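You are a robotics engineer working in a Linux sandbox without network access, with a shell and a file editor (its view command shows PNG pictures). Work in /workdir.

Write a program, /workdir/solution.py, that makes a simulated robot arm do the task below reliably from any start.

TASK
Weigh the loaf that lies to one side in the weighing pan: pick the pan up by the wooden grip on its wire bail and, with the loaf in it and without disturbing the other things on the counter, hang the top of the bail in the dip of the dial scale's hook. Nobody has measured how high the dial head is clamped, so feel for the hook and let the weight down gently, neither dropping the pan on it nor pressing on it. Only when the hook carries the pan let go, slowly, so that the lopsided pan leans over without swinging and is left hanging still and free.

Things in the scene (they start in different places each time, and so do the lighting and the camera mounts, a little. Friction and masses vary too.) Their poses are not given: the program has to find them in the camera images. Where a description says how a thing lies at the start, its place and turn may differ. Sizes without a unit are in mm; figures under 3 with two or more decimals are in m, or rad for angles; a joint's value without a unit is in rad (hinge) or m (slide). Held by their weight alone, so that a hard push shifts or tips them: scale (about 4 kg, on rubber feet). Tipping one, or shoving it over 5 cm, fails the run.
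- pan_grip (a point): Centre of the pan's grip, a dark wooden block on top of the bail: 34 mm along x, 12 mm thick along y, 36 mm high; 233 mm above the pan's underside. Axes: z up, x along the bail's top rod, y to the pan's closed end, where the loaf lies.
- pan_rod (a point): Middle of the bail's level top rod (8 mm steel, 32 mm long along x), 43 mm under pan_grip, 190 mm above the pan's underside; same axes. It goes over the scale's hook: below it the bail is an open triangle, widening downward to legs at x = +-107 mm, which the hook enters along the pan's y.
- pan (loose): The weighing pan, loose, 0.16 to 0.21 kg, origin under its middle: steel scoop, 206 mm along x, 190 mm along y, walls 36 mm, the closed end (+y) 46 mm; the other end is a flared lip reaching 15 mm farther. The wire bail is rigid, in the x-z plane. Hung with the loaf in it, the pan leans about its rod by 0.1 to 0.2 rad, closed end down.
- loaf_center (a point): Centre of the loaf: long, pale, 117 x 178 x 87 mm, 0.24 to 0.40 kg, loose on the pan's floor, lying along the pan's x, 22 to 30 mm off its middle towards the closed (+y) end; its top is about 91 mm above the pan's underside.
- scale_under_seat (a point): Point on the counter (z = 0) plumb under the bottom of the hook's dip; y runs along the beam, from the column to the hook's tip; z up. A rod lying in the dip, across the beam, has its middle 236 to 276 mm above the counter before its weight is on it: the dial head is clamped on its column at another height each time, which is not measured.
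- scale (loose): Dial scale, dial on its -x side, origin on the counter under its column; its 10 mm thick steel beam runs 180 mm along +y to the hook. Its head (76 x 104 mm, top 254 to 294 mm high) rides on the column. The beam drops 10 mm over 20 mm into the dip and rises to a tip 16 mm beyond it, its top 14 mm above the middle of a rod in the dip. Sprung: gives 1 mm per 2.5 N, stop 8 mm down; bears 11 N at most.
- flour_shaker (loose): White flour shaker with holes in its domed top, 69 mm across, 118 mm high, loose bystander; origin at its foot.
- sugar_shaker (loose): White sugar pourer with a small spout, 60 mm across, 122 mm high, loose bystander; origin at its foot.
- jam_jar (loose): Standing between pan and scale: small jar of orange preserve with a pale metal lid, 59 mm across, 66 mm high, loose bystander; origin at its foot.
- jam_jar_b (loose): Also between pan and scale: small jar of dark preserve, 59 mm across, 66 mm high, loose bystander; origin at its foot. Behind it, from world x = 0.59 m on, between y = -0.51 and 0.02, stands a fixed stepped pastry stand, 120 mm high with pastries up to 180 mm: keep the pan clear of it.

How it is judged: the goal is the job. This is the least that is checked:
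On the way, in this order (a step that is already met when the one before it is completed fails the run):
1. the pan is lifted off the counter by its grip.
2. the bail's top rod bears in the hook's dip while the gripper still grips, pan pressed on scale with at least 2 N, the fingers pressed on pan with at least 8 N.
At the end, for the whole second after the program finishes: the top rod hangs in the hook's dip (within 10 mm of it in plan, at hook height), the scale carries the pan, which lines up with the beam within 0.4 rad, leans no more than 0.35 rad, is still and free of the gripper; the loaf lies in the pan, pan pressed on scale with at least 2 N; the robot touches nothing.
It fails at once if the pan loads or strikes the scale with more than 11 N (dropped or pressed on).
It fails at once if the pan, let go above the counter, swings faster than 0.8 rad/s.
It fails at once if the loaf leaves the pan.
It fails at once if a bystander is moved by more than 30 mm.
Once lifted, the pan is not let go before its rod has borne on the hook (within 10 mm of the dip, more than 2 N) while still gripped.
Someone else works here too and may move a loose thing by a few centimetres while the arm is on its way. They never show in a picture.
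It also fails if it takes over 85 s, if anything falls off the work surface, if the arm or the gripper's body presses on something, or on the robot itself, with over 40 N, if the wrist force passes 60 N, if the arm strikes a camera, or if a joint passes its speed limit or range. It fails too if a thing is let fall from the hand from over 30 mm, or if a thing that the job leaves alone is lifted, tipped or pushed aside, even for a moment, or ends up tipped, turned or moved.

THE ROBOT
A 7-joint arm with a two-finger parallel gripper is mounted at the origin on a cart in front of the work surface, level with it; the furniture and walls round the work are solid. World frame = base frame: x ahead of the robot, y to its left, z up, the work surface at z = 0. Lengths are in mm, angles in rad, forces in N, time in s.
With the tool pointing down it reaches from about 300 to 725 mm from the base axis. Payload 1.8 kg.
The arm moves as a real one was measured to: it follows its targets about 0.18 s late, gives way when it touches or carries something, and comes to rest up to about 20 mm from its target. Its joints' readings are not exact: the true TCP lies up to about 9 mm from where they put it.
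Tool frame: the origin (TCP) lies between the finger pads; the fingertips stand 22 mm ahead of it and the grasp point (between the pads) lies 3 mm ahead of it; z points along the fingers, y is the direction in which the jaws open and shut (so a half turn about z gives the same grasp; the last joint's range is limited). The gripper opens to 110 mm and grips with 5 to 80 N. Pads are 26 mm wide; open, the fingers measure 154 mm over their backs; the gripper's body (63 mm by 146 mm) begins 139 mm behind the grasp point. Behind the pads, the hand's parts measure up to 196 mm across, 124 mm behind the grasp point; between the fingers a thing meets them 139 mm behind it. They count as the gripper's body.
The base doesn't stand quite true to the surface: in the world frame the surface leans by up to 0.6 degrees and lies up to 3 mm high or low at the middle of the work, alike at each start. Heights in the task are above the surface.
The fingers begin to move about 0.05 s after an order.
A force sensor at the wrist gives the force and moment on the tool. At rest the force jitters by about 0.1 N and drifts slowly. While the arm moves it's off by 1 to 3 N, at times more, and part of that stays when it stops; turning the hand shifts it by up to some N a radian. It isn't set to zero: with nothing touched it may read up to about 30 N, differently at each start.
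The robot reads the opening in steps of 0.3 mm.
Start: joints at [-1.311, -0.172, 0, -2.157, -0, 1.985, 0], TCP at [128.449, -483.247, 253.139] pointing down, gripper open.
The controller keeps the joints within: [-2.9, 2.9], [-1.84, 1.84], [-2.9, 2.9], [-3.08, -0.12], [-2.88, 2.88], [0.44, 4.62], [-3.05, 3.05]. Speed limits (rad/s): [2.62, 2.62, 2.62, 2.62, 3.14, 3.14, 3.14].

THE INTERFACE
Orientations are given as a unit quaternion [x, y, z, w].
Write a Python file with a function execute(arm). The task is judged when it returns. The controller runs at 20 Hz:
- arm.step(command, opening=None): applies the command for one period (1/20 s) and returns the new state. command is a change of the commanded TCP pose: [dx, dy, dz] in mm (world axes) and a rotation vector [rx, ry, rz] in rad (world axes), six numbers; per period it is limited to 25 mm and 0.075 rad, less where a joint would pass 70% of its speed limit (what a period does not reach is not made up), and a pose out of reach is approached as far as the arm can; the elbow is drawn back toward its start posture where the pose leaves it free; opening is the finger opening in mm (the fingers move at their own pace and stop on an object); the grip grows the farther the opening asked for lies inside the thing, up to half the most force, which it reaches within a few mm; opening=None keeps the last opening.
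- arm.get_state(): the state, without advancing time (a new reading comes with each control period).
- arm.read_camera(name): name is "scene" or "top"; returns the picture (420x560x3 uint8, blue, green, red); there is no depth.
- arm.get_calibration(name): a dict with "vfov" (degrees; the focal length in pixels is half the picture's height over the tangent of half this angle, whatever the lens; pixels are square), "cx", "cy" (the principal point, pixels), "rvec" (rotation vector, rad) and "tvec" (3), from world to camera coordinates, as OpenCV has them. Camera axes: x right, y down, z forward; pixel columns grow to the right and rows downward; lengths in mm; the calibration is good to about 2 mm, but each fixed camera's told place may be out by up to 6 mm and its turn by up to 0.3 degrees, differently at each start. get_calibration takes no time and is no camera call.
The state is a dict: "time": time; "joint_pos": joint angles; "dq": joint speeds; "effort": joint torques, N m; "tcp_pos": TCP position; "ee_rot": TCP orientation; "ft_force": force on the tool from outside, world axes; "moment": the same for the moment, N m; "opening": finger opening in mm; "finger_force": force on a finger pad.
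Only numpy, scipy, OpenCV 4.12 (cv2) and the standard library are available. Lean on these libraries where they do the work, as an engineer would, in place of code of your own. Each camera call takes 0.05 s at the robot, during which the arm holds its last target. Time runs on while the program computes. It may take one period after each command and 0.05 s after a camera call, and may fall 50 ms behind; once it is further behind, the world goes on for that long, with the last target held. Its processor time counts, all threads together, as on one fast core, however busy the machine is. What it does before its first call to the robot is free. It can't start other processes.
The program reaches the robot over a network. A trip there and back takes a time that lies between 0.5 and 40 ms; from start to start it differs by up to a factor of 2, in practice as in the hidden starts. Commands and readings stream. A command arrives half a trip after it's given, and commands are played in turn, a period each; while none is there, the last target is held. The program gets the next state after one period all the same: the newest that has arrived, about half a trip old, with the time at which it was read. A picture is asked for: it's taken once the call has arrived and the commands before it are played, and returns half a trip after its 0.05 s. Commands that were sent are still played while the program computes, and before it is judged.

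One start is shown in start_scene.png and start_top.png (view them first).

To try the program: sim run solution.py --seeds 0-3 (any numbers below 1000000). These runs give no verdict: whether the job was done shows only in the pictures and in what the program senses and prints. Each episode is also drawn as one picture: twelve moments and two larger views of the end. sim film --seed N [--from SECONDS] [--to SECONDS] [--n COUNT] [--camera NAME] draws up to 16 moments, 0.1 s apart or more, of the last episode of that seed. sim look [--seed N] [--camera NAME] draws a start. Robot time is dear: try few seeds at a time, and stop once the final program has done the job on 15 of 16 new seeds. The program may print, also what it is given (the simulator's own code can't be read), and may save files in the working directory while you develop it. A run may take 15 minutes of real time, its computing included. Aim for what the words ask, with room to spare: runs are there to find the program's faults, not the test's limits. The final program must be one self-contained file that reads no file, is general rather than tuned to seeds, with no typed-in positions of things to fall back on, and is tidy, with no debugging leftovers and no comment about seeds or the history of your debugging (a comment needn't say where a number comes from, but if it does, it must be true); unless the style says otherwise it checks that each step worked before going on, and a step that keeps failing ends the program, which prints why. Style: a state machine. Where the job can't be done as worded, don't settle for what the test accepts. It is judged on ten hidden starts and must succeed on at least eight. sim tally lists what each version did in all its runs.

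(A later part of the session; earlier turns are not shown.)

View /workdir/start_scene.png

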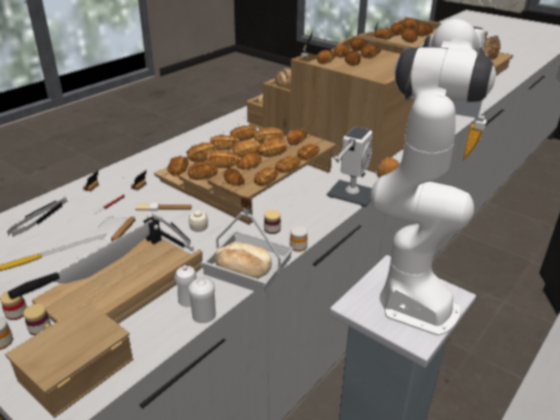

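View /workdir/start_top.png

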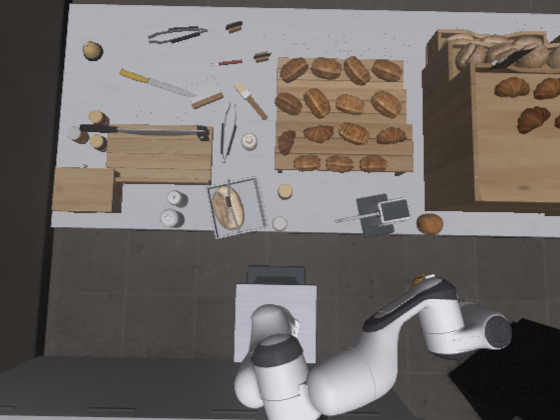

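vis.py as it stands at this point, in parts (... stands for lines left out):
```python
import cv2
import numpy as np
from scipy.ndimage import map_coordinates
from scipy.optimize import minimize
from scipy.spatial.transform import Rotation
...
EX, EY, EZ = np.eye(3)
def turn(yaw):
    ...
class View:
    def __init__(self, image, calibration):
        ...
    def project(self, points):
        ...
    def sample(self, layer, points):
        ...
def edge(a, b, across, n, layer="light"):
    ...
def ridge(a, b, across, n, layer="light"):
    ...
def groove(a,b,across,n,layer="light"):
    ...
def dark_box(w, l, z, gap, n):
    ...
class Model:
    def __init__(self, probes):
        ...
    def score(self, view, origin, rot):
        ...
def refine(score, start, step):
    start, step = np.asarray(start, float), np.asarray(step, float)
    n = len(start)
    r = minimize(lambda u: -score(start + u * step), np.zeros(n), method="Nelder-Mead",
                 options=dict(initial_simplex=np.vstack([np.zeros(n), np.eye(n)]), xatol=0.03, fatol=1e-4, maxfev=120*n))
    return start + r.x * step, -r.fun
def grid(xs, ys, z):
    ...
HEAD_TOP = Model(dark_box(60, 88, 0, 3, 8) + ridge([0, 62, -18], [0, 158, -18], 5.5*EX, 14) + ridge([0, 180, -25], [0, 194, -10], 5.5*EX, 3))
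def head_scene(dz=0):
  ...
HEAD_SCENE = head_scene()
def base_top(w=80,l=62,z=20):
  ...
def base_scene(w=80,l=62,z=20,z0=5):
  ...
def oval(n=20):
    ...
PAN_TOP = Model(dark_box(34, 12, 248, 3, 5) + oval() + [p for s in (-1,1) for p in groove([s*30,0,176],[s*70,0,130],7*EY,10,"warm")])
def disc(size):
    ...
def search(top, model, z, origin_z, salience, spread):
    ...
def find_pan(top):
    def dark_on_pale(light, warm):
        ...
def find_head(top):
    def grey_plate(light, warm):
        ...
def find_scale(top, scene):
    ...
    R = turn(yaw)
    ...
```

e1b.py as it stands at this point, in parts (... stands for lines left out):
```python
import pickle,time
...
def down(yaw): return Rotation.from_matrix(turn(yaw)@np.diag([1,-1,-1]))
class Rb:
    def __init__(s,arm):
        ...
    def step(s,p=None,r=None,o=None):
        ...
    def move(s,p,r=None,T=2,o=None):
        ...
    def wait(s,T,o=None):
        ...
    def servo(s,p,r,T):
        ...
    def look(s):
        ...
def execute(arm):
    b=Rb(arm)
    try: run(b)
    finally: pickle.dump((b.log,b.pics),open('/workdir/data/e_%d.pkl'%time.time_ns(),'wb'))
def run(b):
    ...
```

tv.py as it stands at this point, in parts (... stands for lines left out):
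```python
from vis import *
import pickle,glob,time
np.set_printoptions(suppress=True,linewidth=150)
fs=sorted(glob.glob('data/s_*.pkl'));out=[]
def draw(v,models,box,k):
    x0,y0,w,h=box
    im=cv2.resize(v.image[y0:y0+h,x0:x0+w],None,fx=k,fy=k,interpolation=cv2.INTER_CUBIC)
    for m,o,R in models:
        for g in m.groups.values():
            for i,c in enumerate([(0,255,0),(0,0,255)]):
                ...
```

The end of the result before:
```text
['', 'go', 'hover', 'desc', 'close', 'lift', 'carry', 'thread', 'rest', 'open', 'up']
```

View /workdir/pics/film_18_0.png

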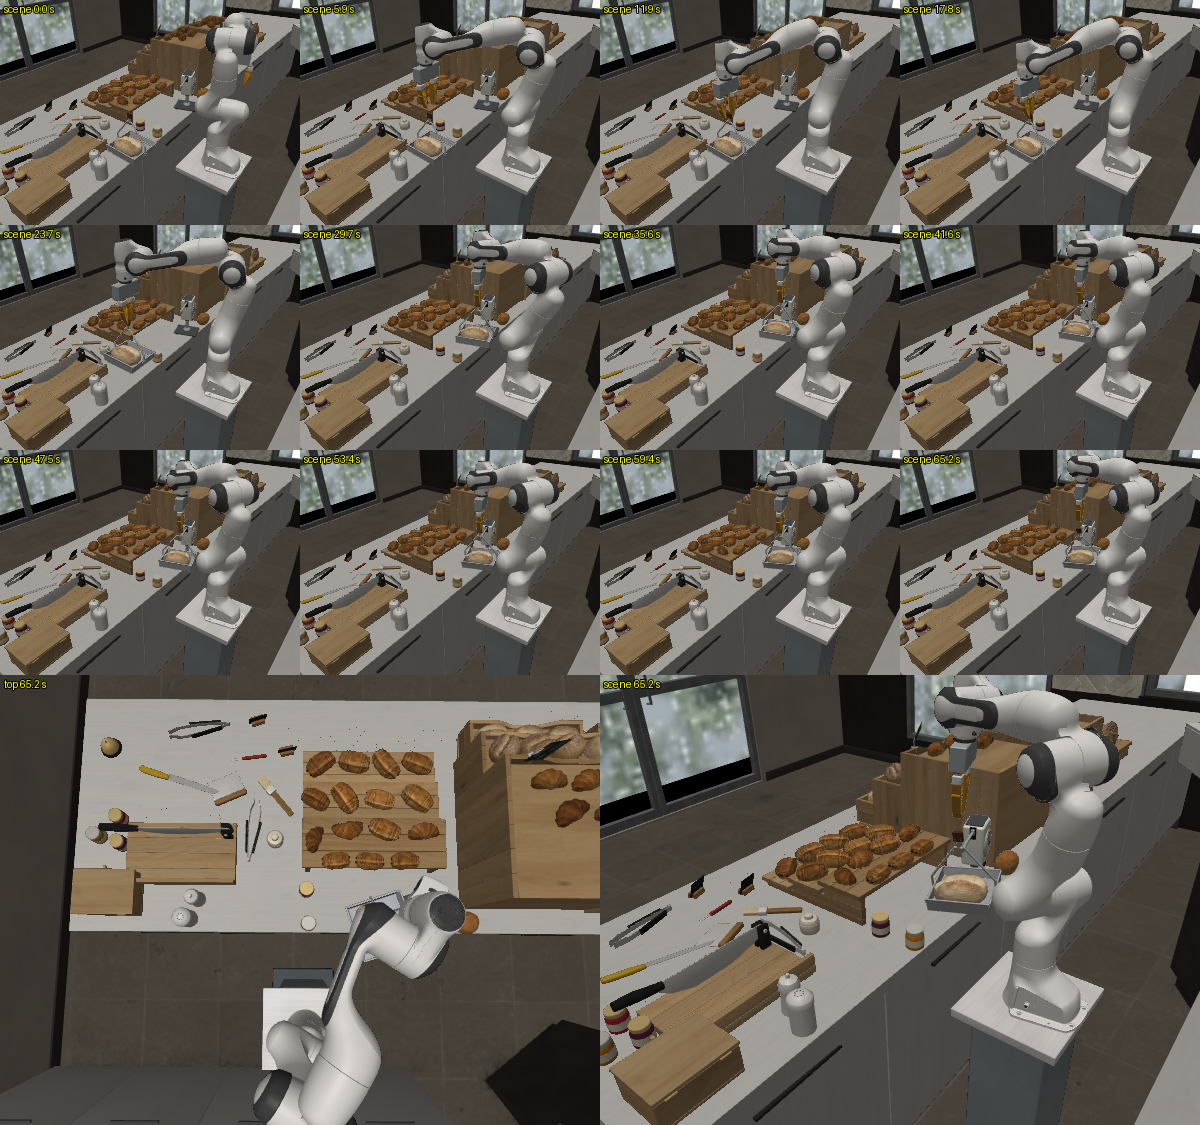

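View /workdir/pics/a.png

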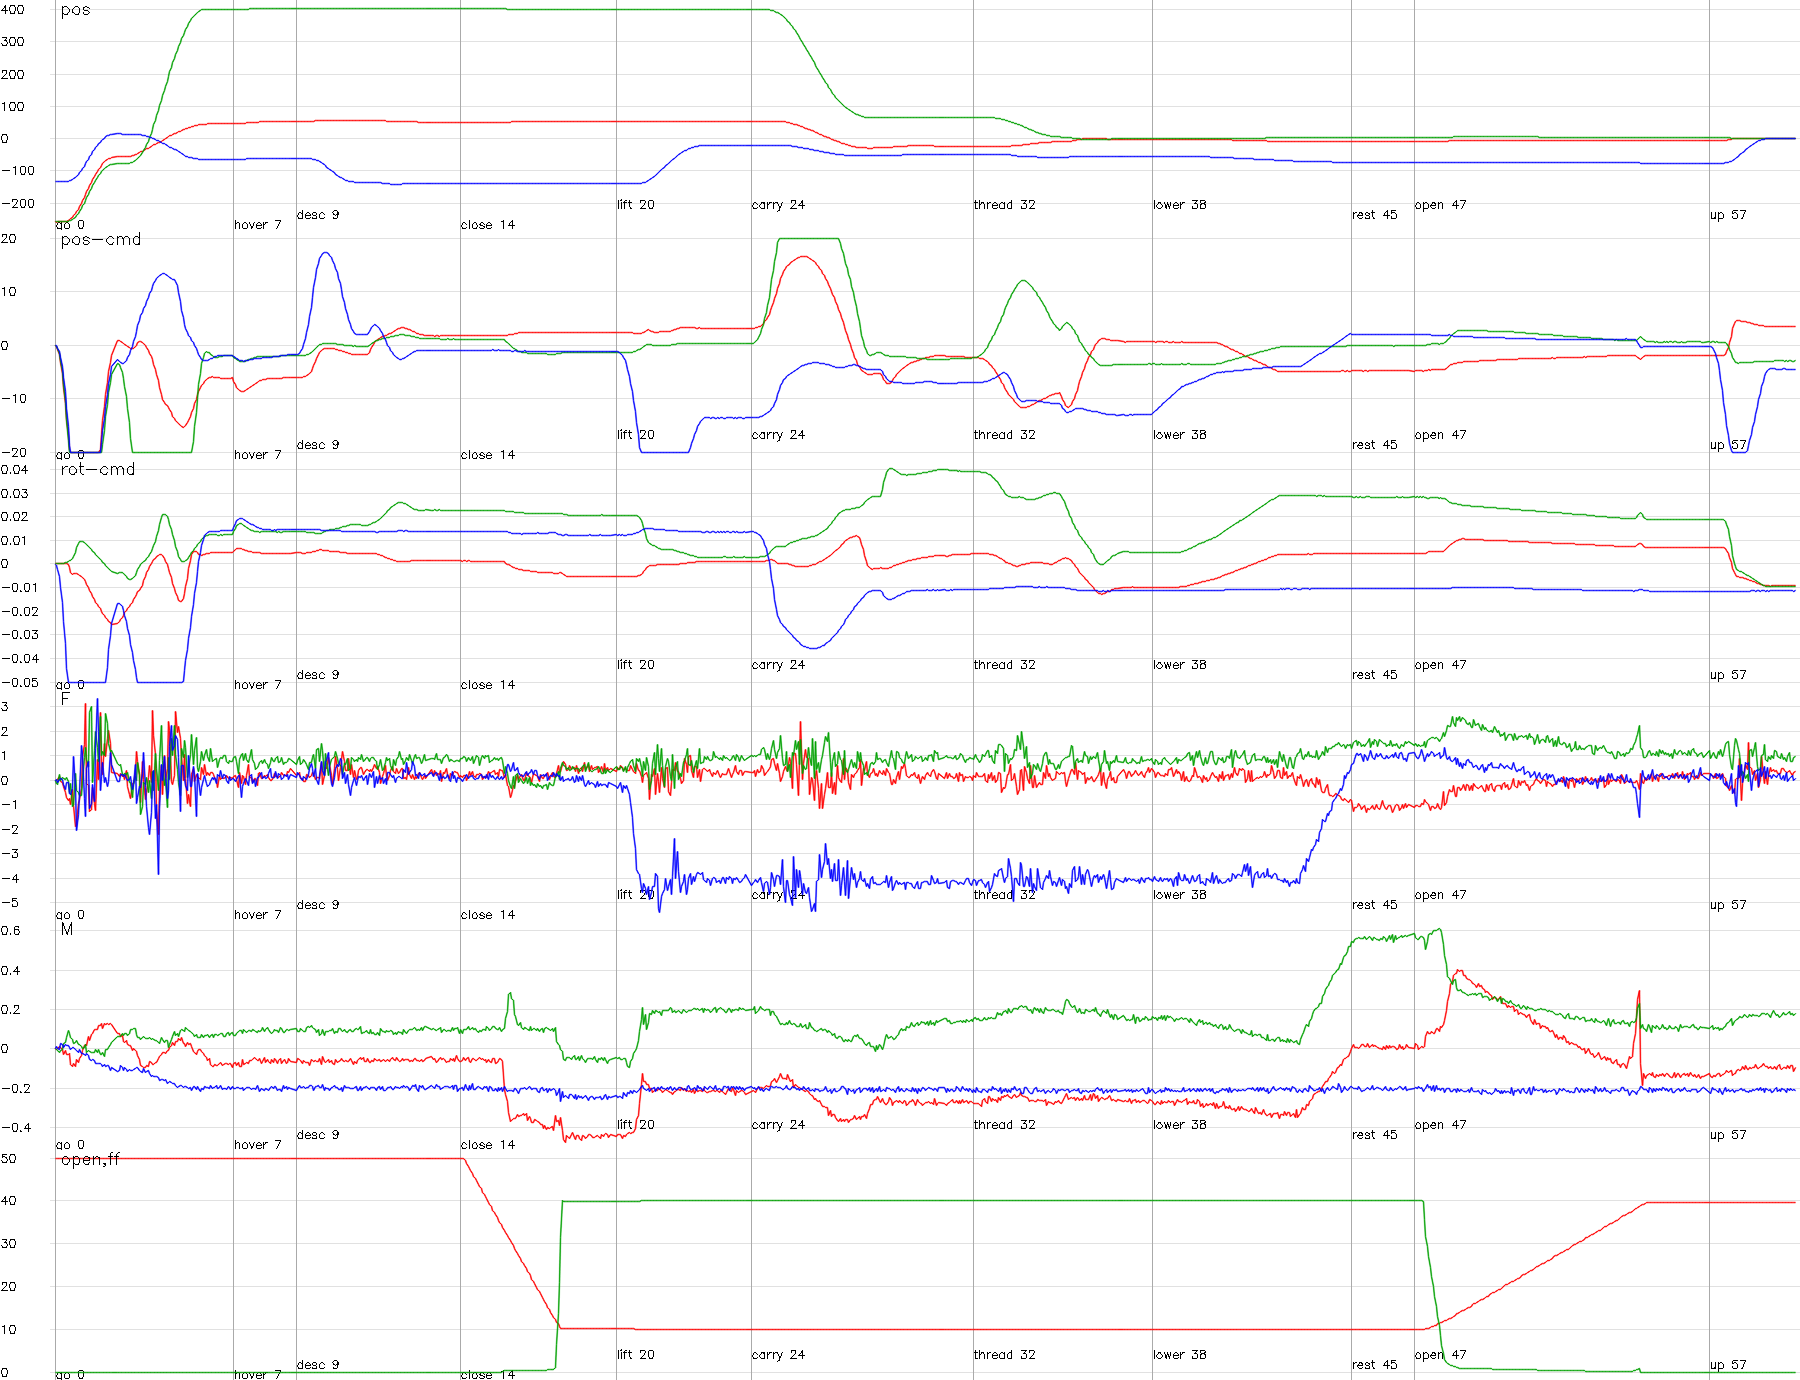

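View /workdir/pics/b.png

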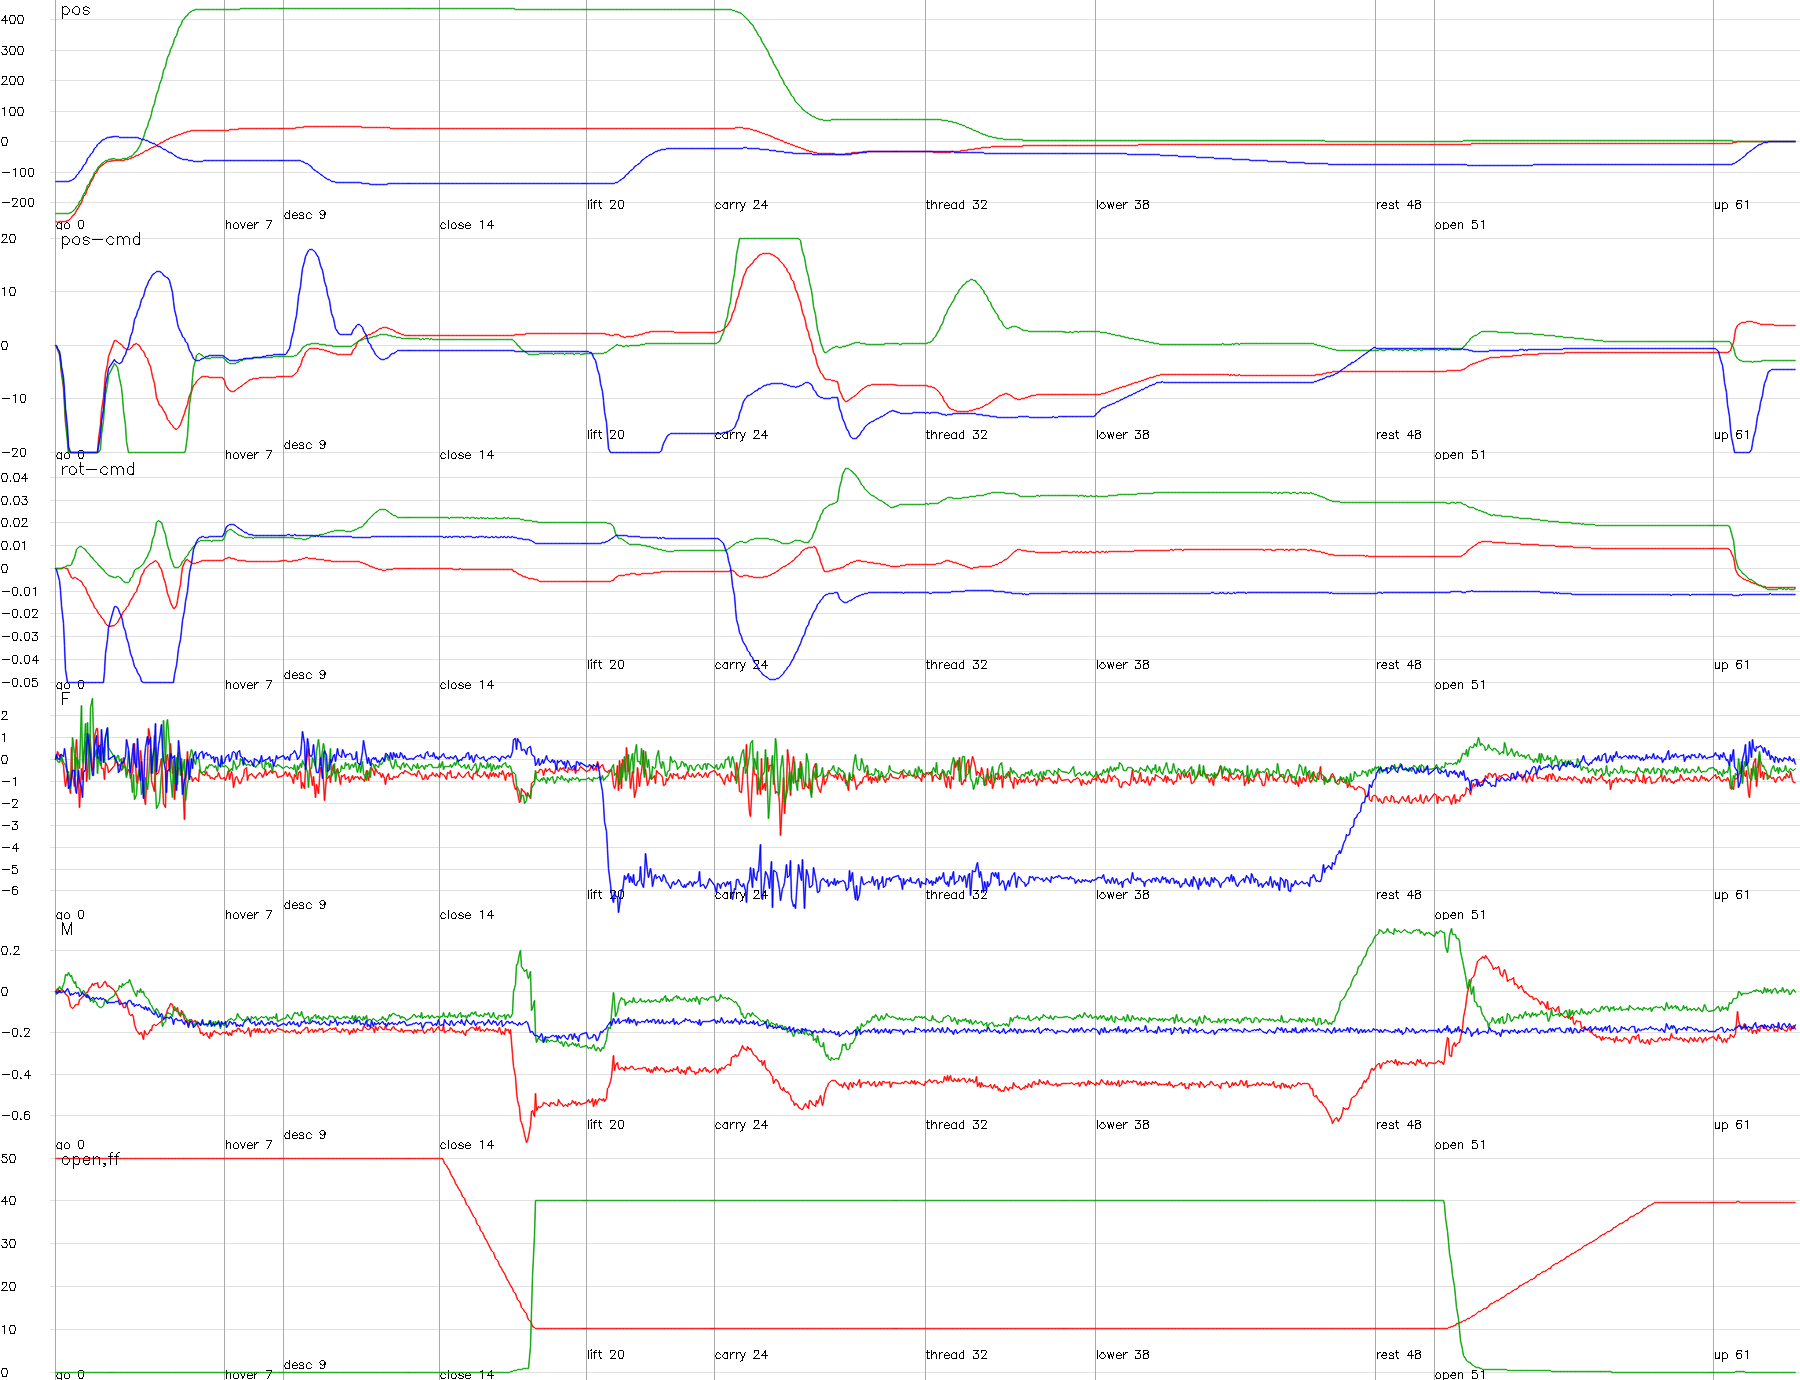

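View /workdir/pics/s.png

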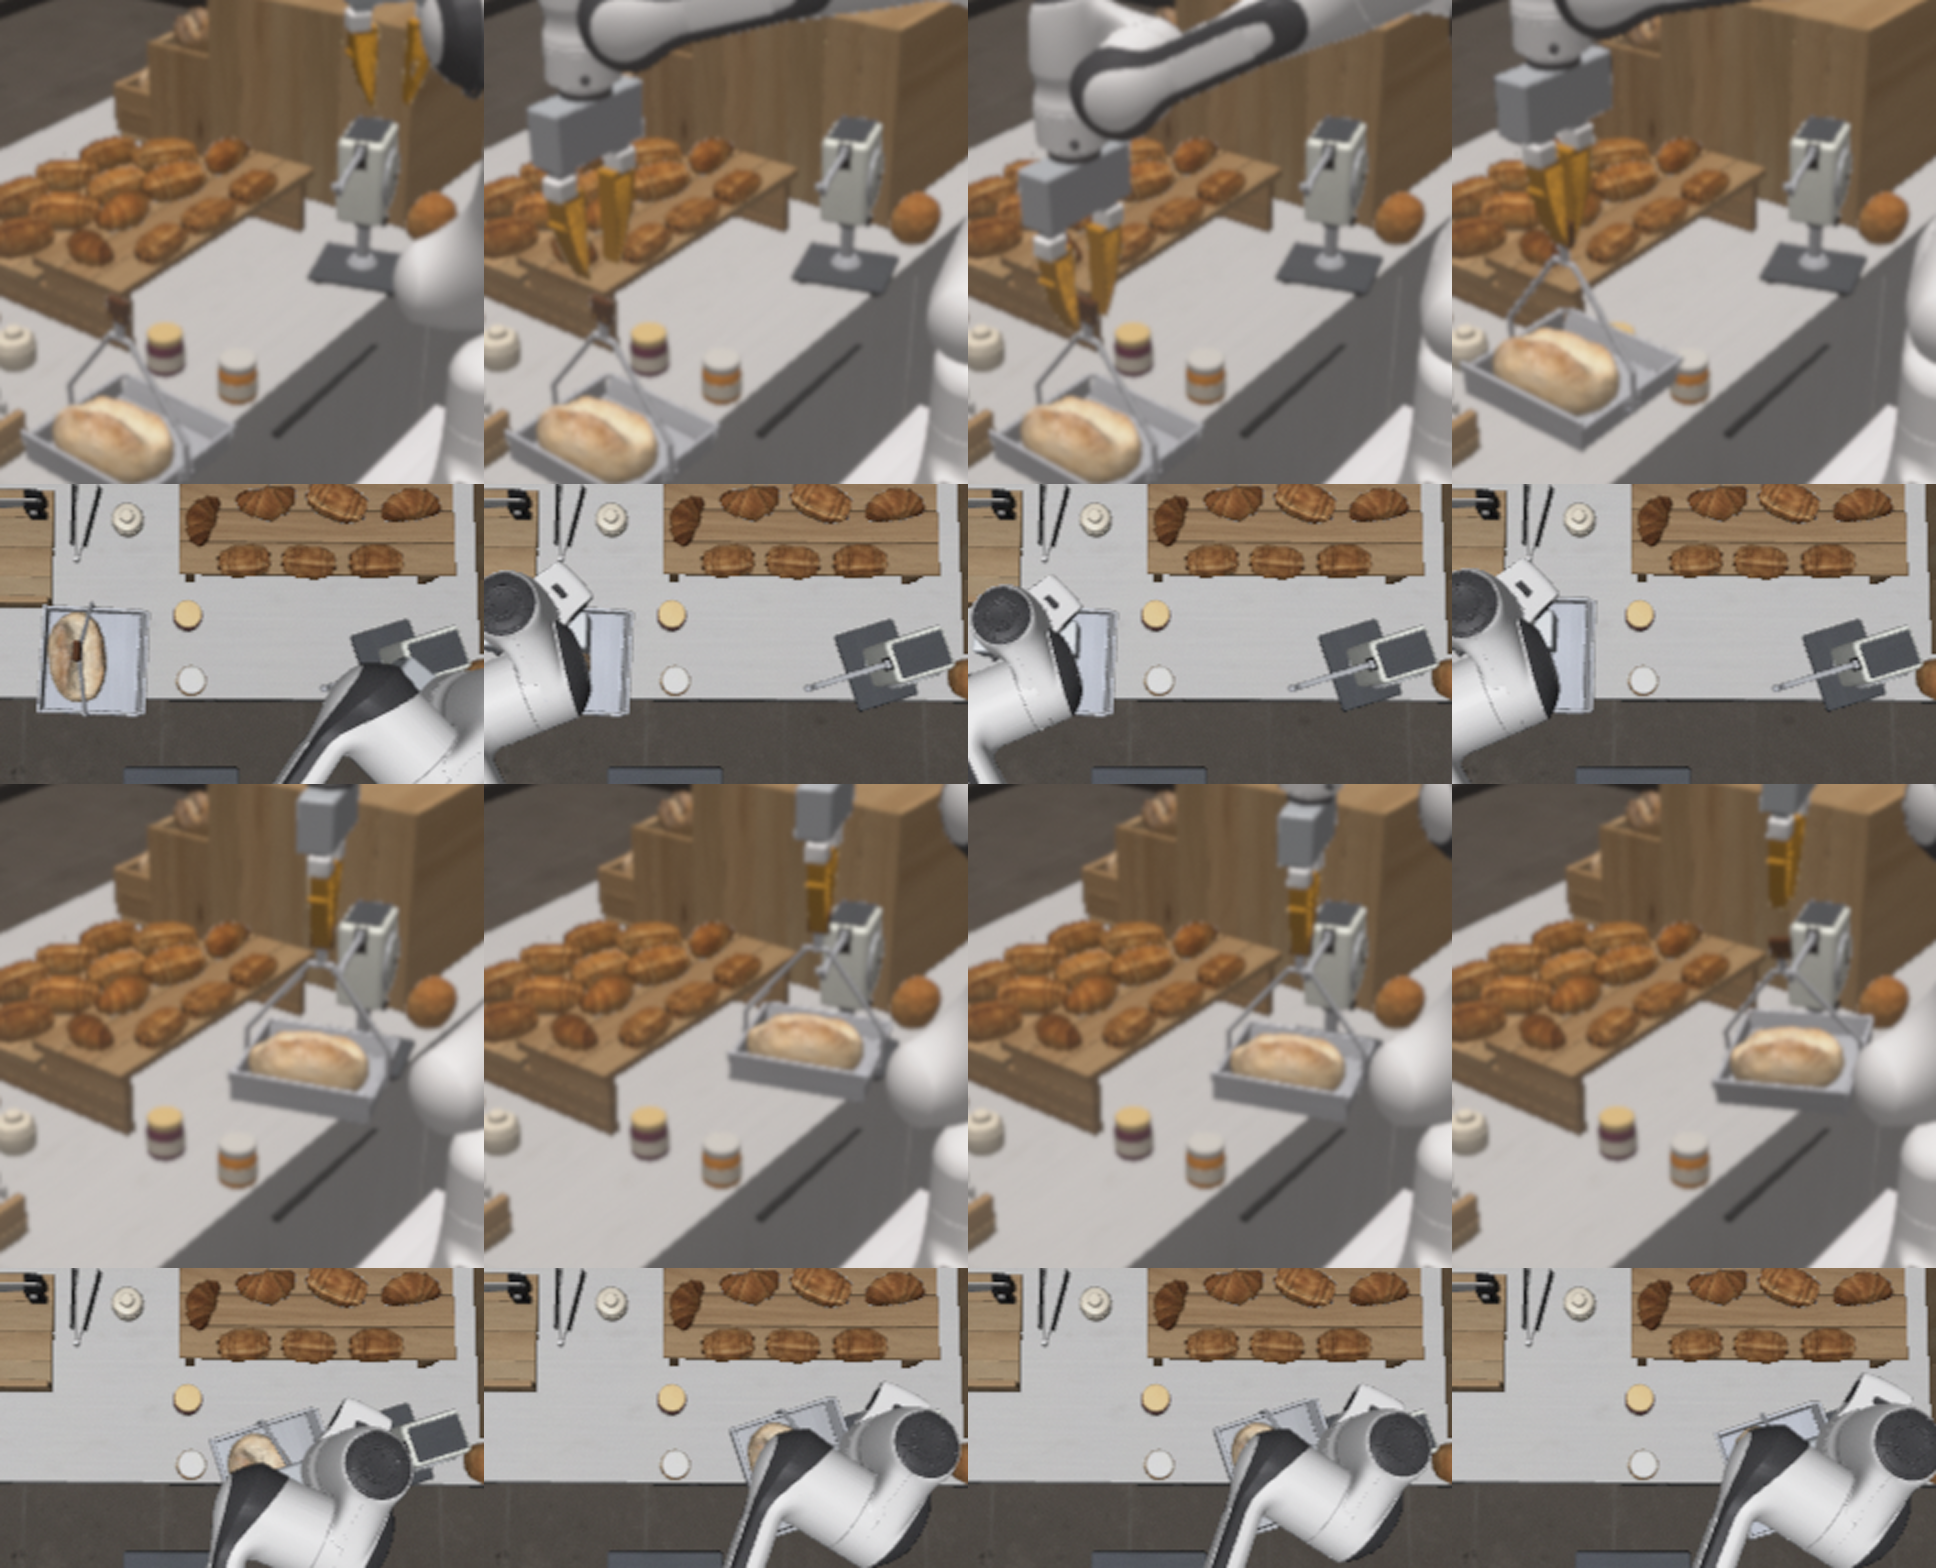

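```bash
cd /workdir; cat > solution.py <<'E'
"""Hang the weighing pan, with its loaf, on the dial scale's hook.

The cameras give the places of pan and scale to within about a centimetre; the
rest is done by feel. Units are mm, rad, N and s.
"""
from collections import deque, namedtuple

import cv2
import numpy as np
from scipy.ndimage import map_coordinates
from scipy.optimize import minimize
from scipy.spatial.transform import Rotation

cv2.setNumThreads(1)

EX, EY, EZ = np.eye(3)
PERIOD = 0.05
TIME_LIMIT = 84.0
REACH = 725.0

# The pan: heights above its underside.
ROD_HEIGHT = 190.0
GRIP_THICKNESS = 12.0
LOAF_CENTRE = np.array([0.0, 26.0, 50.0])
LEAST_LEAN = 0.1

# The scale.
HEAD_HEIGHT = 274.0                       # middle of the range of the head's top
SEAT = np.array([0.0, 180.0, -18.0])      # a rod in the dip, from the middle of the head's top

# The motion. Places are those of the rod, or of where it would be if the pan were held.
ROD_AHEAD = 55.0                          # from the TCP, along the fingers
TRAVEL_HEIGHT = 330.0
HOVER = 65.0                              # above the rod, before going down around the grip
STAND_OFF = 75.0                          # in front of the dip, before threading
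OVER_HOOK = 34.0                          # above the seat, while threading
OPEN = 56.0
LIGHT_LOAD = 1.6                          # on the hook, while feeling along it


class StepFailed(Exception):
    """A step did not work; `resume` is the state to try again from, if there is one."""

    def __init__(self, why, resume=None):
        super().__init__(why)
        self.resume = resume


def turn(yaw):
    return cv2.Rodrigues(yaw * EZ)[0]


def pointing_down(yaw, lean=0.0):
    """The hand's orientation with the jaws along y of a pan that leans closed end down."""
    return Rotation.from_euler("xz", [np.pi - lean, yaw])


# ------------------------------------------------------------------------------ seeing

Pose = namedtuple("Pose", "origin yaw")


class View:
    """A picture with its calibration, sampled at points of the world."""

    def __init__(self, image, calibration):
        self.image = image
        self.rot = cv2.Rodrigues(np.asarray(calibration["rvec"], float))[0]
        self.eye = -self.rot.T @ np.asarray(calibration["tvec"], float)
        self.focal = image.shape[0] / 2 / np.tan(np.radians(calibration["vfov"]) / 2)
        self.centre = np.array([calibration["cx"], calibration["cy"]])
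        blue, green, red = cv2.split(cv2.GaussianBlur(image.astype(np.float32), (0, 0), 0.6))
        self.layers = {"light": np.log(green + 20), "blue": np.log(blue + 20),
                       "warm": 2 * (red - blue) / (red + blue + 20)}

    def project(self, points):
        local = (points - self.eye) @ self.rot.T
        return self.focal * local[..., :2] / local[..., 2:] + self.centre

    def along_ray(self, point, z):
        """Where the line of sight through `point` passes the height(s) z."""
        return self.eye + np.multiply.outer((z - self.eye[2]) / (point[2] - self.eye[2]), point - self.eye)

    def sample(self, layer, points):
        uv = self.project(points)
        return map_coordinates(self.layers[layer], [uv[..., 1], uv[..., 0]], order=1, mode="nearest")

    def patch(self, point, half):
        """The square of the picture around a point, `half` pixels to each side."""
        centre = tuple(map(float, self.project(point)))
        return cv2.getRectSubPix(self.image, (2 * half + 1, 2 * half + 1), centre)


class Model:
    """A thing's looks, as pairs of its points of which the first is the brighter in some layer."""

    def __init__(self, pairs):
        self.pairs = {layer: np.concatenate([np.stack(p[1:]) for p in pairs if p[0] == layer], axis=1)
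                      for layer in sorted({p[0] for p in pairs})}
        self.count = sum(points.shape[1] for points in self.pairs.values())

    def score(self, view, origin, yaw):
        """Mean contrast of the pairs, for one origin or an array of them."""
        total = 0.0
        for layer, points in self.pairs.items():
            values = view.sample(layer, points @ turn(yaw).T + np.asarray(origin)[..., None, None, :])
            total = total + np.tanh((values[..., 0, :] - values[..., 1, :]) / 0.6).sum(-1)
        return total / self.count


def edge(start, end, to_bright, count):
    line = np.linspace(start, end, count)
    return [("light", line + to_bright, line - to_bright)]


def bright_line(start, end, aside, count, layer="light"):
    line = np.linspace(start, end, count)
    return [(layer, line, line + aside), (layer, line, line - aside)]


def dark_line(*args):
    return [(layer, beside, line) for layer, line, beside in bright_line(*args)]


def dark_box(width, length, z, gap, count):
    x, y = width / 2, length / 2
    return [pair for s in (-1, 1)
            for pair in edge([s * x, -0.75 * y, z], [s * x, 0.75 * y, z], s * gap * EX, count)
            + edge([-0.7 * x, s * y, z], [0.7 * x, s * y, z], s * gap * EY, count)]


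def loaf_outline():
    angle = np.linspace(0, 2 * np.pi, 20, endpoint=False)
    ring = np.c_[np.cos(angle), np.sin(angle), np.zeros_like(angle)]
    return [("warm", LOAF_CENTRE + ring * [78, 46, 0], LOAF_CENTRE + ring * [100, 72, 0])]


# The grip, the loaf and the bail's legs across it; origin under the pan's middle.
PAN_FROM_TOP = Model(dark_box(34, 12, 248, 3, 5) + loaf_outline()
                     + dark_line([30, 0, 176], [70, 0, 130], 7 * EY, 10, "warm")
                     + dark_line([-30, 0, 176], [-70, 0, 130], 7 * EY, 10, "warm"))
# The head's dark lid, the beam and the hook; origin in the middle of the head's top.
HEAD_FROM_TOP = Model(dark_box(60, 88, 0, 3, 8)
                      + bright_line([0, 62, -18], [0, 158, -18], 5.5 * EX, 14)
                      + bright_line([0, 180, -25], [0, 194, -10], 5.5 * EX, 3))
HEAD_FROM_SIDE = Model(dark_box(60, 88, 0, 5, 6)
                       + bright_line([0, 75, -18], [0, 160, -18], 11 * EZ, 8, "blue")
                       + bright_line([0, 180, -27], [0, 194, -11], 8 * EX, 4, "blue"))
# The outline of the scale's dark foot; origin on the counter.
FOOT_FROM_SIDE = Model(edge([80, -50, 20], [80, 50, 20], 5 * EX, 8)
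                       + edge([-80, -40, 5], [-80, 50, 5], -5 * EX, 5)
                       + edge([-70, 62, 5], [70, 62, 5], 6 * EY, 10)
                       + edge([35, -62, 20], [72, -62, 20], -6 * EY, 5))


def grid(xs, ys, z):
    return np.stack(np.meshgrid(xs, ys, [z], indexing="ij"), axis=-1)[:, :, 0]


def disc(size):
    return cv2.getStructuringElement(cv2.MORPH_ELLIPSE, (size, size))


def climb(score, start, step):
    """The local maximum of `score` near `start`, and its value."""
    simplex = np.vstack([np.zeros(len(step)), np.eye(len(step))])
    best = minimize(lambda u: -score(np.add(start, u * step)), simplex[0], method="Nelder-Mead",
                    options={"initial_simplex": simplex, "xatol": 0.03, "fatol": 1e-4})
    return np.add(start, best.x * step), -best.fun


def fit(view, model, pose):
    """Refine a pose in plan; returns it with its score."""
    z = pose.origin[2]
    (x, y, yaw), score = climb(lambda p: model.score(view, [p[0], p[1], z], p[2]),
                               [*pose.origin[:2], pose.yaw], [2, 2, 0.03])
    return Pose(np.array([x, y, z]), (yaw + np.pi) % (2 * np.pi) - np.pi), score


def search(top, model, salience, feature_z, origin_z, spread):
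    """Fit the model, in any turn, at the most salient spots within the arm's reach."""
    points = grid(np.arange(300, REACH, 3), np.arange(-REACH, REACH, 3), feature_z)
    heat = salience(top.sample("light", points), top.sample("warm", points))
    heat[np.hypot(points[..., 0], points[..., 1]) > REACH + 35] = -np.inf
    steps = np.arange(-spread, spread + 1, 3.0)
    trials = []
    for _ in range(3):
        i, j = np.unravel_index(heat.argmax(), heat.shape)
        cv2.circle(heat, (int(j), int(i)), 15, -np.inf, -1)
        near = grid(points[i, j, 0] + steps, points[i, j, 1] + steps, origin_z).reshape(-1, 3)
        for yaw in np.arange(-np.pi, np.pi, 0.06):
            scores = model.score(top, near, yaw)
            trials.append((Pose(near[scores.argmax()], yaw), scores.max()))
    return max((fit(top, model, pose) for pose, _ in sorted(trials, key=lambda t: t[1])[-3:]),
               key=lambda t: t[1])


def find_pan(top):
    """The pan's pose and the score of its fit."""
    def small_dark_wood(light, warm):
        hollow = cv2.erode(cv2.morphologyEx(light, cv2.MORPH_BLACKHAT, disc(9)), disc(3))
        on_pale = cv2.blur(light, (21, 21)) > np.median(light) - 0.3
        return cv2.blur(hollow * np.clip(warm, 0, 0.5), (7, 7)) * on_pale

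    return search(top, PAN_FROM_TOP, small_dark_wood, 245.0, 0.0, 6)


def find_head(top, scene):
    """The pose of the scale's head and the scores of its fits from the top and from the side.

    The height is taken from head and foot in the one scene picture, so that the
    errors in the cameras' told places do not enter it.
    """
    def dark_grey_lid(light, warm):
        hollow = cv2.morphologyEx(light, cv2.MORPH_BLACKHAT, disc(27)) - np.clip(warm, 0, None)
        return cv2.blur(cv2.erode(hollow, disc(15)), (9, 9))

    rough, _ = search(top, HEAD_FROM_TOP, dark_grey_lid, HEAD_HEIGHT, HEAD_HEIGHT, 9)
    heads = top.along_ray(rough.origin, HEAD_HEIGHT + np.arange(-24, 25, 4))
    shifts = grid(np.arange(-24, 25, 4), np.arange(-30, 31, 6), 0.0).reshape(-1, 3)
    trials = (heads[:, None] + shifts).reshape(-1, 3)

    def from_side(yaw):
        def score(head):
            return (2 * HEAD_FROM_SIDE.score(scene, head, yaw)
                    + FOOT_FROM_SIDE.score(scene, head * [1, 1, 0], yaw)) / 3
        return *climb(score, trials[score(trials).argmax()], [2, 3, 2]), yaw

    # The lid looks the same after a half turn: the side view tells where the beam is.
    head, side_score, yaw = max(from_side(rough.yaw), from_side(rough.yaw + np.pi), key=lambda t: t[1])
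    pose, top_score = fit(top, HEAD_FROM_TOP, Pose(top.along_ray(rough.origin, head[2]), yaw))
    return pose, top_score, side_score


def has_moved(before, now, point, half):
    """Whether what was seen around `point` is no longer at the same place in the picture."""
    margin = 12
    match = cv2.matchTemplate(now.patch(point, half + margin), before.patch(point, half), cv2.TM_CCOEFF_NORMED)
    _, likeness, _, place = cv2.minMaxLoc(match)
    return likeness < 0.6 or np.abs(np.subtract(place, margin)).max() > 1


# ------------------------------------------------------------------------------ moving

class Hand:
    """Steers the rod's place and the hand's orientation, making up for the arm's sag and friction."""

    LAG = 5             # periods from a command to the reading that shows it
    GAIN = 0.12         # share of the tracking error made up per period
    GIVE = 0.22         # mm per period and N of force error

    def __init__(self, arm):
        self.arm = arm
        self.wrenches = deque(maxlen=12)
        self.zero = np.zeros(6)
        self._read(arm.get_state())
        self.sent_tcp, self.sent_rot = np.array(self.state["tcp_pos"]), self.rot
        self.goals = deque([(self.place, self.rot)] * self.LAG, maxlen=self.LAG)

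    def _read(self, state):
        self.state = state
        self.rot = Rotation.from_quat(state["ee_rot"])
        self.place = state["tcp_pos"] + self.rot.apply(ROD_AHEAD * EZ)
        self.wrenches.append(np.r_[state["ft_force"], state["moment"]])

    @property
    def goal(self):
        return self.goals[-1][0]

    def wrench(self, count=3):
        """Force and moment since the last tare, averaged over the newest readings."""
        return np.mean(list(self.wrenches)[-count:], axis=0) - self.zero

    def force(self, count=3):
        return self.wrench(count)[:3]

    def tare(self):
        self.wait(0.6)
        self.zero = np.mean(self.wrenches, axis=0)

    def look(self, name):
        return View(self.arm.read_camera(name), self.arm.get_calibration(name))

    def _send(self, shift, spin, opening):
        if self.state["time"] > TIME_LIMIT:
            raise StepFailed("out of time")
        rot = Rotation.from_rotvec(spin) * self.sent_rot
        move = shift + self.sent_rot.apply(ROD_AHEAD * EZ) - rot.apply(ROD_AHEAD * EZ)
        self.sent_tcp, self.sent_rot = self.sent_tcp + move, rot
        self._read(self.arm.step(np.r_[move, spin], opening))

    def wait(self, seconds, opening=None):
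        """Leave the commanded pose as it is."""
        for _ in range(round(seconds / PERIOD)):
            self.goals.append(self.goals[-1])
            self._send(np.zeros(3), np.zeros(3), opening)

    def step(self, place=None, rot=None, feel=(), opening=None):
        """One period toward a pose; along each (axis, force) in `feel`, toward that force instead."""
        (due_place, due_rot), (last_place, last_rot) = self.goals[0], self.goals[-1]
        place = last_place if place is None else place
        rot = last_rot if rot is None else rot
        gain = self.GAIN / (1 + (np.linalg.norm(place - due_place) / 15) ** 2)
        shift = place - last_place + gain * (due_place - self.place)
        spin = (rot * last_rot.inv()).as_rotvec() + gain * (due_rot * self.rot.inv()).as_rotvec()
        for axis, force in feel:
            give = np.clip(self.GIVE * (self.force() @ axis - force), -0.5, 0.5)
            shift = shift + (give - shift @ axis) * axis
            place = place + ((self.place - place) @ axis) * axis
        self.goals.append((place, rot))
        self._send(shift, spin, opening)

    def halt(self):
        """Take the present place as the goal."""
        self.goals.extend([(self.place, self.goals[-1][1])] * self.LAG)

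    def move(self, place, rot=None, speed=100.0, feel=(), limit=np.inf, opening=None, settle=0.0):
        """Move smoothly along a line. Returns False, halted, if the force passes `limit`."""
        start, start_rot = self.goals[-1]
        spin = np.zeros(3) if rot is None else (rot * start_rot.inv()).as_rotvec()
        seconds = max(np.linalg.norm(place - start) / speed, np.linalg.norm(spin) * 250 / speed, 0.6)
        ramp = (1 - np.cos(np.linspace(0, np.pi, round(seconds / PERIOD) + 1)[1:])) / 2
        for u in np.r_[ramp, np.ones(round(settle / PERIOD))]:
            self.step(start + u * (place - start), Rotation.from_rotvec(u * spin) * start_rot, feel, opening)
            if np.linalg.norm(self.force(4)) > limit:
                self.halt()
                return False
        return True

    def probe(self, direction, distance, speed, resistance, feel=()):
        """Creep on until something resists; returns the place of that, or None."""
        for _ in range(round(distance / speed / PERIOD)):
            self.step(self.goal + direction * speed * PERIOD, feel=feel)
            if -self.force() @ direction > resistance:
                self.halt()
                return self.place
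        return None

    def bear(self, feel, seconds, tolerance=0.3):
        """Hold the forces in `feel` until they are met; returns whether they were."""
        for period in range(round(seconds / PERIOD)):
            self.step(feel=feel)
            if period >= 10 and all(abs(self.force(8) @ axis - force) < tolerance for axis, force in feel):
                return True
        return False


# ------------------------------------------------------------------------------ the job

class Job:
    """The states. Each does its step, checks it, and returns the next state."""

    def __init__(self, arm):
        self.hand = Hand(arm)
        self.pan = self.head = self.scene = None
        self.offset = np.zeros(3)       # the arm's reading of a place less the top camera's
        self.weight = None
        self.lookout = None             # where the held pan hides nothing of the scale
        self.seat = None

    def look_for_pan(self):
        self.scene = self.hand.look("scene")
        self.pan, score = find_pan(self.hand.look("top"))
        if score < 0.27:
            raise StepFailed("the pan is not to be seen", self.look_for_pan)
        return self.approach

    def pan_has_moved(self):
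        loaf = self.pan.origin + turn(self.pan.yaw) @ LOAF_CENTRE
        return has_moved(self.scene, self.hand.look("scene"), loaf, 22)

    def clear_view_of_pan(self):
        hand = self.hand
        hand.move(np.r_[hand.goal[:2], TRAVEL_HEIGHT], speed=130, opening=OPEN)
        hand.move(turn(-0.7) @ hand.goal, speed=220, settle=0.3)
        return self.look_for_pan

    def approach(self):
        hand, rod = self.hand, self.pan.origin + ROD_HEIGHT * EZ
        hand.move(np.r_[hand.goal[:2], TRAVEL_HEIGHT], speed=170, opening=OPEN)
        hand.move(np.r_[rod[:2], TRAVEL_HEIGHT], pointing_down(self.pan.yaw), speed=250)
        hand.move(rod + HOVER * EZ, settle=0.6)
        if self.pan_has_moved():
            raise StepFailed("the pan was moved", self.clear_view_of_pan)
        return self.straddle_grip

    def straddle_grip(self):
        hand = self.hand
        hand.tare()
        if not hand.move(self.pan.origin + ROD_HEIGHT * EZ, speed=35, limit=3.0, settle=0.8):
            raise StepFailed("the fingers met something on the way down", self.clear_view_of_pan)
        if self.pan_has_moved():
            raise StepFailed("the pan was moved", self.clear_view_of_pan)
        return self.grasp

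    def grasp(self):
        """Close until one finger touches, then centre on the grip, so as not to shove the pan."""
        hand = self.hand
        along, across, _ = turn(self.pan.yaw).T
        hand.tare()
        for opening in np.arange(OPEN, GRIP_THICKNESS, -0.7):
            hand.wait(PERIOD, opening)
            moment = hand.wrench(2)[3:] @ along
            if abs(moment) > 0.07:
                gap = max(hand.state["opening"] - GRIP_THICKNESS, 0.0) / 2
                hand.move(hand.goal + np.sign(moment) * gap * across, speed=12,
                          opening=hand.state["opening"], settle=0.6)
                break
        for opening in np.arange(hand.state["opening"], 4, -1.0):
            hand.wait(PERIOD, opening)
        hand.wait(0.4, 0.0)
        if abs(hand.state["opening"] - GRIP_THICKNESS) > 4 or hand.state["finger_force"] < 20:
            raise StepFailed("the fingers did not close on the grip", self.clear_view_of_pan)
        hand.halt()
        self.offset = hand.place - (self.pan.origin + ROD_HEIGHT * EZ)
        return self.lift

    def lift(self):
        hand = self.hand
        hand.move(hand.goal + 15 * EZ, speed=15)
        self.lookout = np.r_[hand.goal[:2], TRAVEL_HEIGHT]
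        hand.move(self.lookout, speed=75, settle=0.3)
        hand.wait(0.6)
        self.weight = -hand.force(12)[2]
        if not 3.0 < self.weight < 7.0:
            raise StepFailed(f"the hand carries {self.weight:.1f} N, which is not the pan with the loaf")
        return self.look_for_hook

    def look_for_hook(self):
        self.scene = self.hand.look("scene")
        self.head, top_score, side_score = find_head(self.hand.look("top"), self.scene)
        if top_score < 0.28 or side_score < 0.17:
            raise StepFailed("the scale is not to be seen", self.look_for_hook)
        self.seat = self.head.origin + turn(self.head.yaw) @ SEAT + self.offset
        return self.carry

    def clear_view_of_hook(self):
        hand, outward = self.hand, turn(self.head.yaw) @ EY
        back = max(STAND_OFF - (hand.goal - self.seat) @ outward, 0.0)
        hand.move(hand.goal + back * outward, speed=50)
        hand.move(np.r_[hand.goal[:2], TRAVEL_HEIGHT])
        hand.move(self.lookout, speed=140, settle=0.3)
        return self.look_for_hook

    def carry(self):
        hand = self.hand
        front = self.seat + turn(self.head.yaw) @ [0, STAND_OFF, OVER_HOOK]
        hand.move(np.r_[front[:2], TRAVEL_HEIGHT], pointing_down(self.head.yaw), speed=120)
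        hand.move(front, speed=50, settle=0.5)
        if hand.state["finger_force"] < 20 or -hand.force(10)[2] < self.weight - 2:
            raise StepFailed("the pan is no longer carried")
        if has_moved(self.scene, hand.look("scene"), self.head.origin, 9):
            raise StepFailed("the scale was moved", self.clear_view_of_hook)
        return self.thread

    def thread(self):
        """Pass the bail over the hook's tip."""
        hand = self.hand
        hand.tare()
        if not hand.move(self.seat + OVER_HOOK * EZ, speed=32, limit=2.0, settle=0.5):
            raise StepFailed("the pan met something on the way over the hook", self.clear_view_of_hook)
        return self.feel_for_hook

    def rise_off_hook(self):
        self.hand.move(np.r_[self.hand.goal[:2], self.seat[2] + OVER_HOOK], speed=30, limit=5.0)
        return self.clear_view_of_hook

    def feel_for_hook(self):
        hand = self.hand
        hand.tare()
        if hand.probe(-EZ, OVER_HOOK + 18, 8.0, 0.9) is None:
            raise StepFailed("no hook was felt under the rod", self.rise_off_hook)
        print("touch", hand.place - self.seat)
        return self.centre_on_hook

    def centre_on_hook(self):
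        """Resting lightly, slide the rod to both of its ends and back to its middle.

        Sliding also lets it find the bottom of the dip.
        """
        hand = self.hand
        sideways, outward, _ = turn(self.head.yaw).T
        resting = [(EZ, LIGHT_LOAD), (outward, -0.3)]
        ends = [hand.probe(side * sideways, 42, 9.0, 2.2, resting) for side in (1, -1)]
        if any(end is None for end in ends):
            raise StepFailed("the bail's legs were not felt against the hook", self.rise_off_hook)
        print("ends", [(e - self.seat) @ turn(self.head.yaw) for e in ends])
        hand.move(np.mean(ends, axis=0), speed=10, feel=resting, settle=0.8)
        print("mid", (hand.place - self.seat) @ turn(self.head.yaw))
        return self.check_seat

    def check_seat(self):
        """In the dip, the rod stays where it is when drawn toward the hook's tip."""
        hand, outward = self.hand, turn(self.head.yaw) @ EY
        before = hand.place
        held = hand.bear([(EZ, self.weight / 2), (outward, -1.3)], 4.0)
        print("seat", held, (hand.place - before) @ turn(self.head.yaw))
        if not held:
            raise StepFailed("the rod does not lie in the dip", self.rise_off_hook)
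        return self.hand_over

    def hand_over(self):
        """Let the hook take the whole weight, and tilt the pan about its rod the way it wants to lean."""
        hand = self.hand
        sideways, outward, _ = turn(self.head.yaw).T
        carried = [(EZ, self.weight), (outward, 0.0), (sideways, 0.0)]
        hand.bear(carried, 3.0, tolerance=0.6)
        hand.move(hand.goal, pointing_down(self.head.yaw, LEAST_LEAN), speed=10, feel=carried)
        if not hand.bear(carried, 4.0, tolerance=0.2):
            raise StepFailed("the hook does not take the pan's weight", self.hand_over)
        print("over", (hand.place - self.seat) @ turn(self.head.yaw), self.weight)
        return self.release

    def release(self):
        """Open slowly: the grip follows a finger until the pan hangs plumb."""
        hand = self.hand
        for opening in np.r_[np.arange(7, 15, 0.12), np.arange(15, 32, 0.22), np.arange(32, OPEN, 0.8)]:
            hand.wait(PERIOD, opening)
        hand.wait(0.4)
        if hand.state["finger_force"] > 0.5:
            raise StepFailed("the fingers still touch the pan")
        return self.withdraw

    def withdraw(self):
        hand = self.hand
        hand.halt()
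        hand.tare()
        if not hand.move(hand.goal - hand.rot.apply(75 * EZ), speed=40, limit=2.5):
            raise StepFailed("the hand caught on something as it rose")
        return self.watch

    def watch(self):
        return None


def execute(arm):
    job = Job(arm)
    state, failures = job.look_for_pan, {}
    while state is not None:
        try:
            state = state()
        except StepFailed as failure:
            name = state.__name__
            failures[name] = failures.get(name, 0) + 1
            if failure.resume is None or failures[name] >= 3:
                print(f"Stopped in {name}: {failure}.")
                return
            print(f"{name}: {failure}; trying again.")
            state = failure.resume
    print("The pan hangs on the hook.")
E
cat > dbg.py <<'E'

import pickle,time,sys
np.set_printoptions(suppress=True,precision=1,linewidth=150)
_ex=execute
def execute(arm):
    log=[];pics=[];tag=[''];H=[]
    o=Hand._send
    def send(s,*a):
        o(s,*a);H[:]=[s];log.append(dict(s.state,tcp_pos=s.place,cp=s.goal,cr=s.goals[-1][1].as_quat(),tag=tag[0]))
    Hand._send=send
    ol=Hand.look
    def look(s,n):
        v=ol(s,n);pics.append((tag[0],n,s.state,v.image,arm.get_calibration(n)));return v
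    Hand.look=look
    def wrap(n):
        f=getattr(Job,n)
        def g(s):
            tag[0]=n
            if n in('lift',): print('offset',s.offset)
            if n=='carry': print('pan',s.pan.origin,round(s.pan.yaw,2),'head',s.head.origin,round(s.head.yaw,2))
            if n in('release','hand_over'): s.hand.look('scene')
            return f(s)
        g.__name__=n;setattr(Job,n,g)
    for n in list(vars(Job)):
        if not n.startswith('_') and n!='pan_has_moved' and callable(getattr(Job,n)): wrap(n)
    try:
        _ex(arm)
        tag[0]='end'
        if H[0].state['time']<80:
            for i in range(20): H[0].look('scene')
    finally:
        f='/workdir/data/e_%d.pkl'%time.time_ns();print(f);pickle.dump((log,pics),open(f,'wb'))
E
cat > tv.py <<'E'
from solution import *
import pickle,glob,time
np.set_printoptions(suppress=True,linewidth=150,precision=1)
for f in sorted(glob.glob('data/s_*.pkl')):
    d=pickle.load(open(f,'rb'));T=View(d['top'][0],d['top_cal']);S=View(d['scene'][0],d['scene_cal'])
    p,q=find_pan(T);h,a,b=find_head(T,S);print(p.origin,round(p.yaw,2),round(q,2),h.origin,round(h.yaw,3),round(a,2),round(b,2))
E
python3 tv.py; cat solution.py dbg.py > d.py; sim run d.py --seeds 1-2
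```

```text
[438.6 167.8   0. ] 0.15 0.37 [ 420.8 -436.5  289.9] 0.197 0.39 0.15
[438.9 177.1   0. ] 0.08 0.44 [ 435.1 -398.5  253.2] 0.29 0.42 0.26
[452.1 143.1   0. ] -0.14 0.4 [ 432.7 -439.1  275.9] 0.042 0.41 0.29
[436.3 189.8   0. ] -0.04 0.41 [ 431.5 -413.8  267.6] 0.296 0.44 0.25
[432.  192.5   0. ] 0.23 0.4 [ 459.7 -427.3  291.9] 0.047 0.47 0.3
[434.3 211.1   0. ] 0.22 0.43 [ 463.3 -420.7  278.4] 0.031 0.45 0.31
[442.1 192.3   0. ] 0.12 0.35 [ 437.  -435.1  296.1] 0.133 0.43 0.32
[439.3 164.8   0. ] -0.27 0.38 [ 471.9 -381.3  255.8] 0.103 0.46 0.35
[432.6 197.7   0. ] -0.05 0.4 [ 483.7 -446.7  274.3] 0.059 0.37 0.28
[431.2 205.2   0. ] 0.17 0.41 [ 486.  -372.   259.1] 0.193 0.47 0.31
[438.2 164.6   0. ] -0.24 0.4 [ 429.6 -394.8  290.9] 0.255 0.51 0.32
[458.3 137.    0. ] -0.07 0.43 [ 452.6 -369.1  256.4] 0.03 0.47 0.34
[460.4 190.7   0. ] 0.25 0.37 [ 459.7 -450.7  257.4] 0.093 0.43 0.33
[430.2 154.8   0. ] 0.3 0.41 [ 449.4 -404.4  256.1] 0.106 0.45 0.31
[434.2 201.3   0. ] -0.03 0.37 [ 500.6 -367.8  274.1] 0.03 0.47 0.34
[434.6 197.1   0. ] 0.23 0.4 [ 426.1 -388.7  266.7] 0.064 0.48 0.29
seed 1: ran (55.31 s, 0.49 s of it while the program computed)
  peaks (forces smoothed over 0.04 s; joint_speed as a share of its limit): {'wrist_N': 5.6, 'joint_speed': 0.25}
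  printed:
    offset [  2.1 -11.   -1.4]
    pan [438.9 177.1   0. ] 0.08 head [ 435.2 -398.8  252.1] 0.29
    touch [ 0.6 -1.4  8.4]
    ends [array([ 4.7, -2.8,  5.7]), array([-22.8,  -2.8,   6.9])]
    mid [-8.  -5.1  6.6]
    seat False [-0.7  1.9 -1.2]
    check_seat: the rod does not lie in the dip; trying again.
    pan [438.9 177.1   0. ] 0.08 head [ 435.3 -398.9  251.9] 0.29
    Stopped in carry: the pan is no longer carried.
    /workdir/data/e_1799217893253322264.pkl
seed 2: ran (60.41 s, 0.38 s of it while the program computed)
  peaks (forces smoothed over 0.04 s; joint_speed as a share of its limit): {'wrist_N': 4.79, 'joint_speed': 0.25}
  printed:
    offset [ 0.2 -6.4 -1.1]
    pan [452.  143.1   0. ] -0.14 head [ 432.7 -439.1  275.9] 0.04
    touch [ 0.1 -1.1  5.2]
    ends [array([ 4.3, -0.9,  4. ]), array([-23.2,  -0.5,   5.7])]
    mid [-7.5 -2.3  5. ]
    seat True [-0.8  1.3 -0.6]
    over [-5.2 -1.4  3.9] 4.314329020015897
    The pan hangs on the hook.
    /workdir/data/e_1799217909874686647.pkl
seed 1 drawn, picture: /workdir/pics/film_20_1.png
seed 2 drawn, picture: /workdir/pics/film_20_2.png
2 run
```

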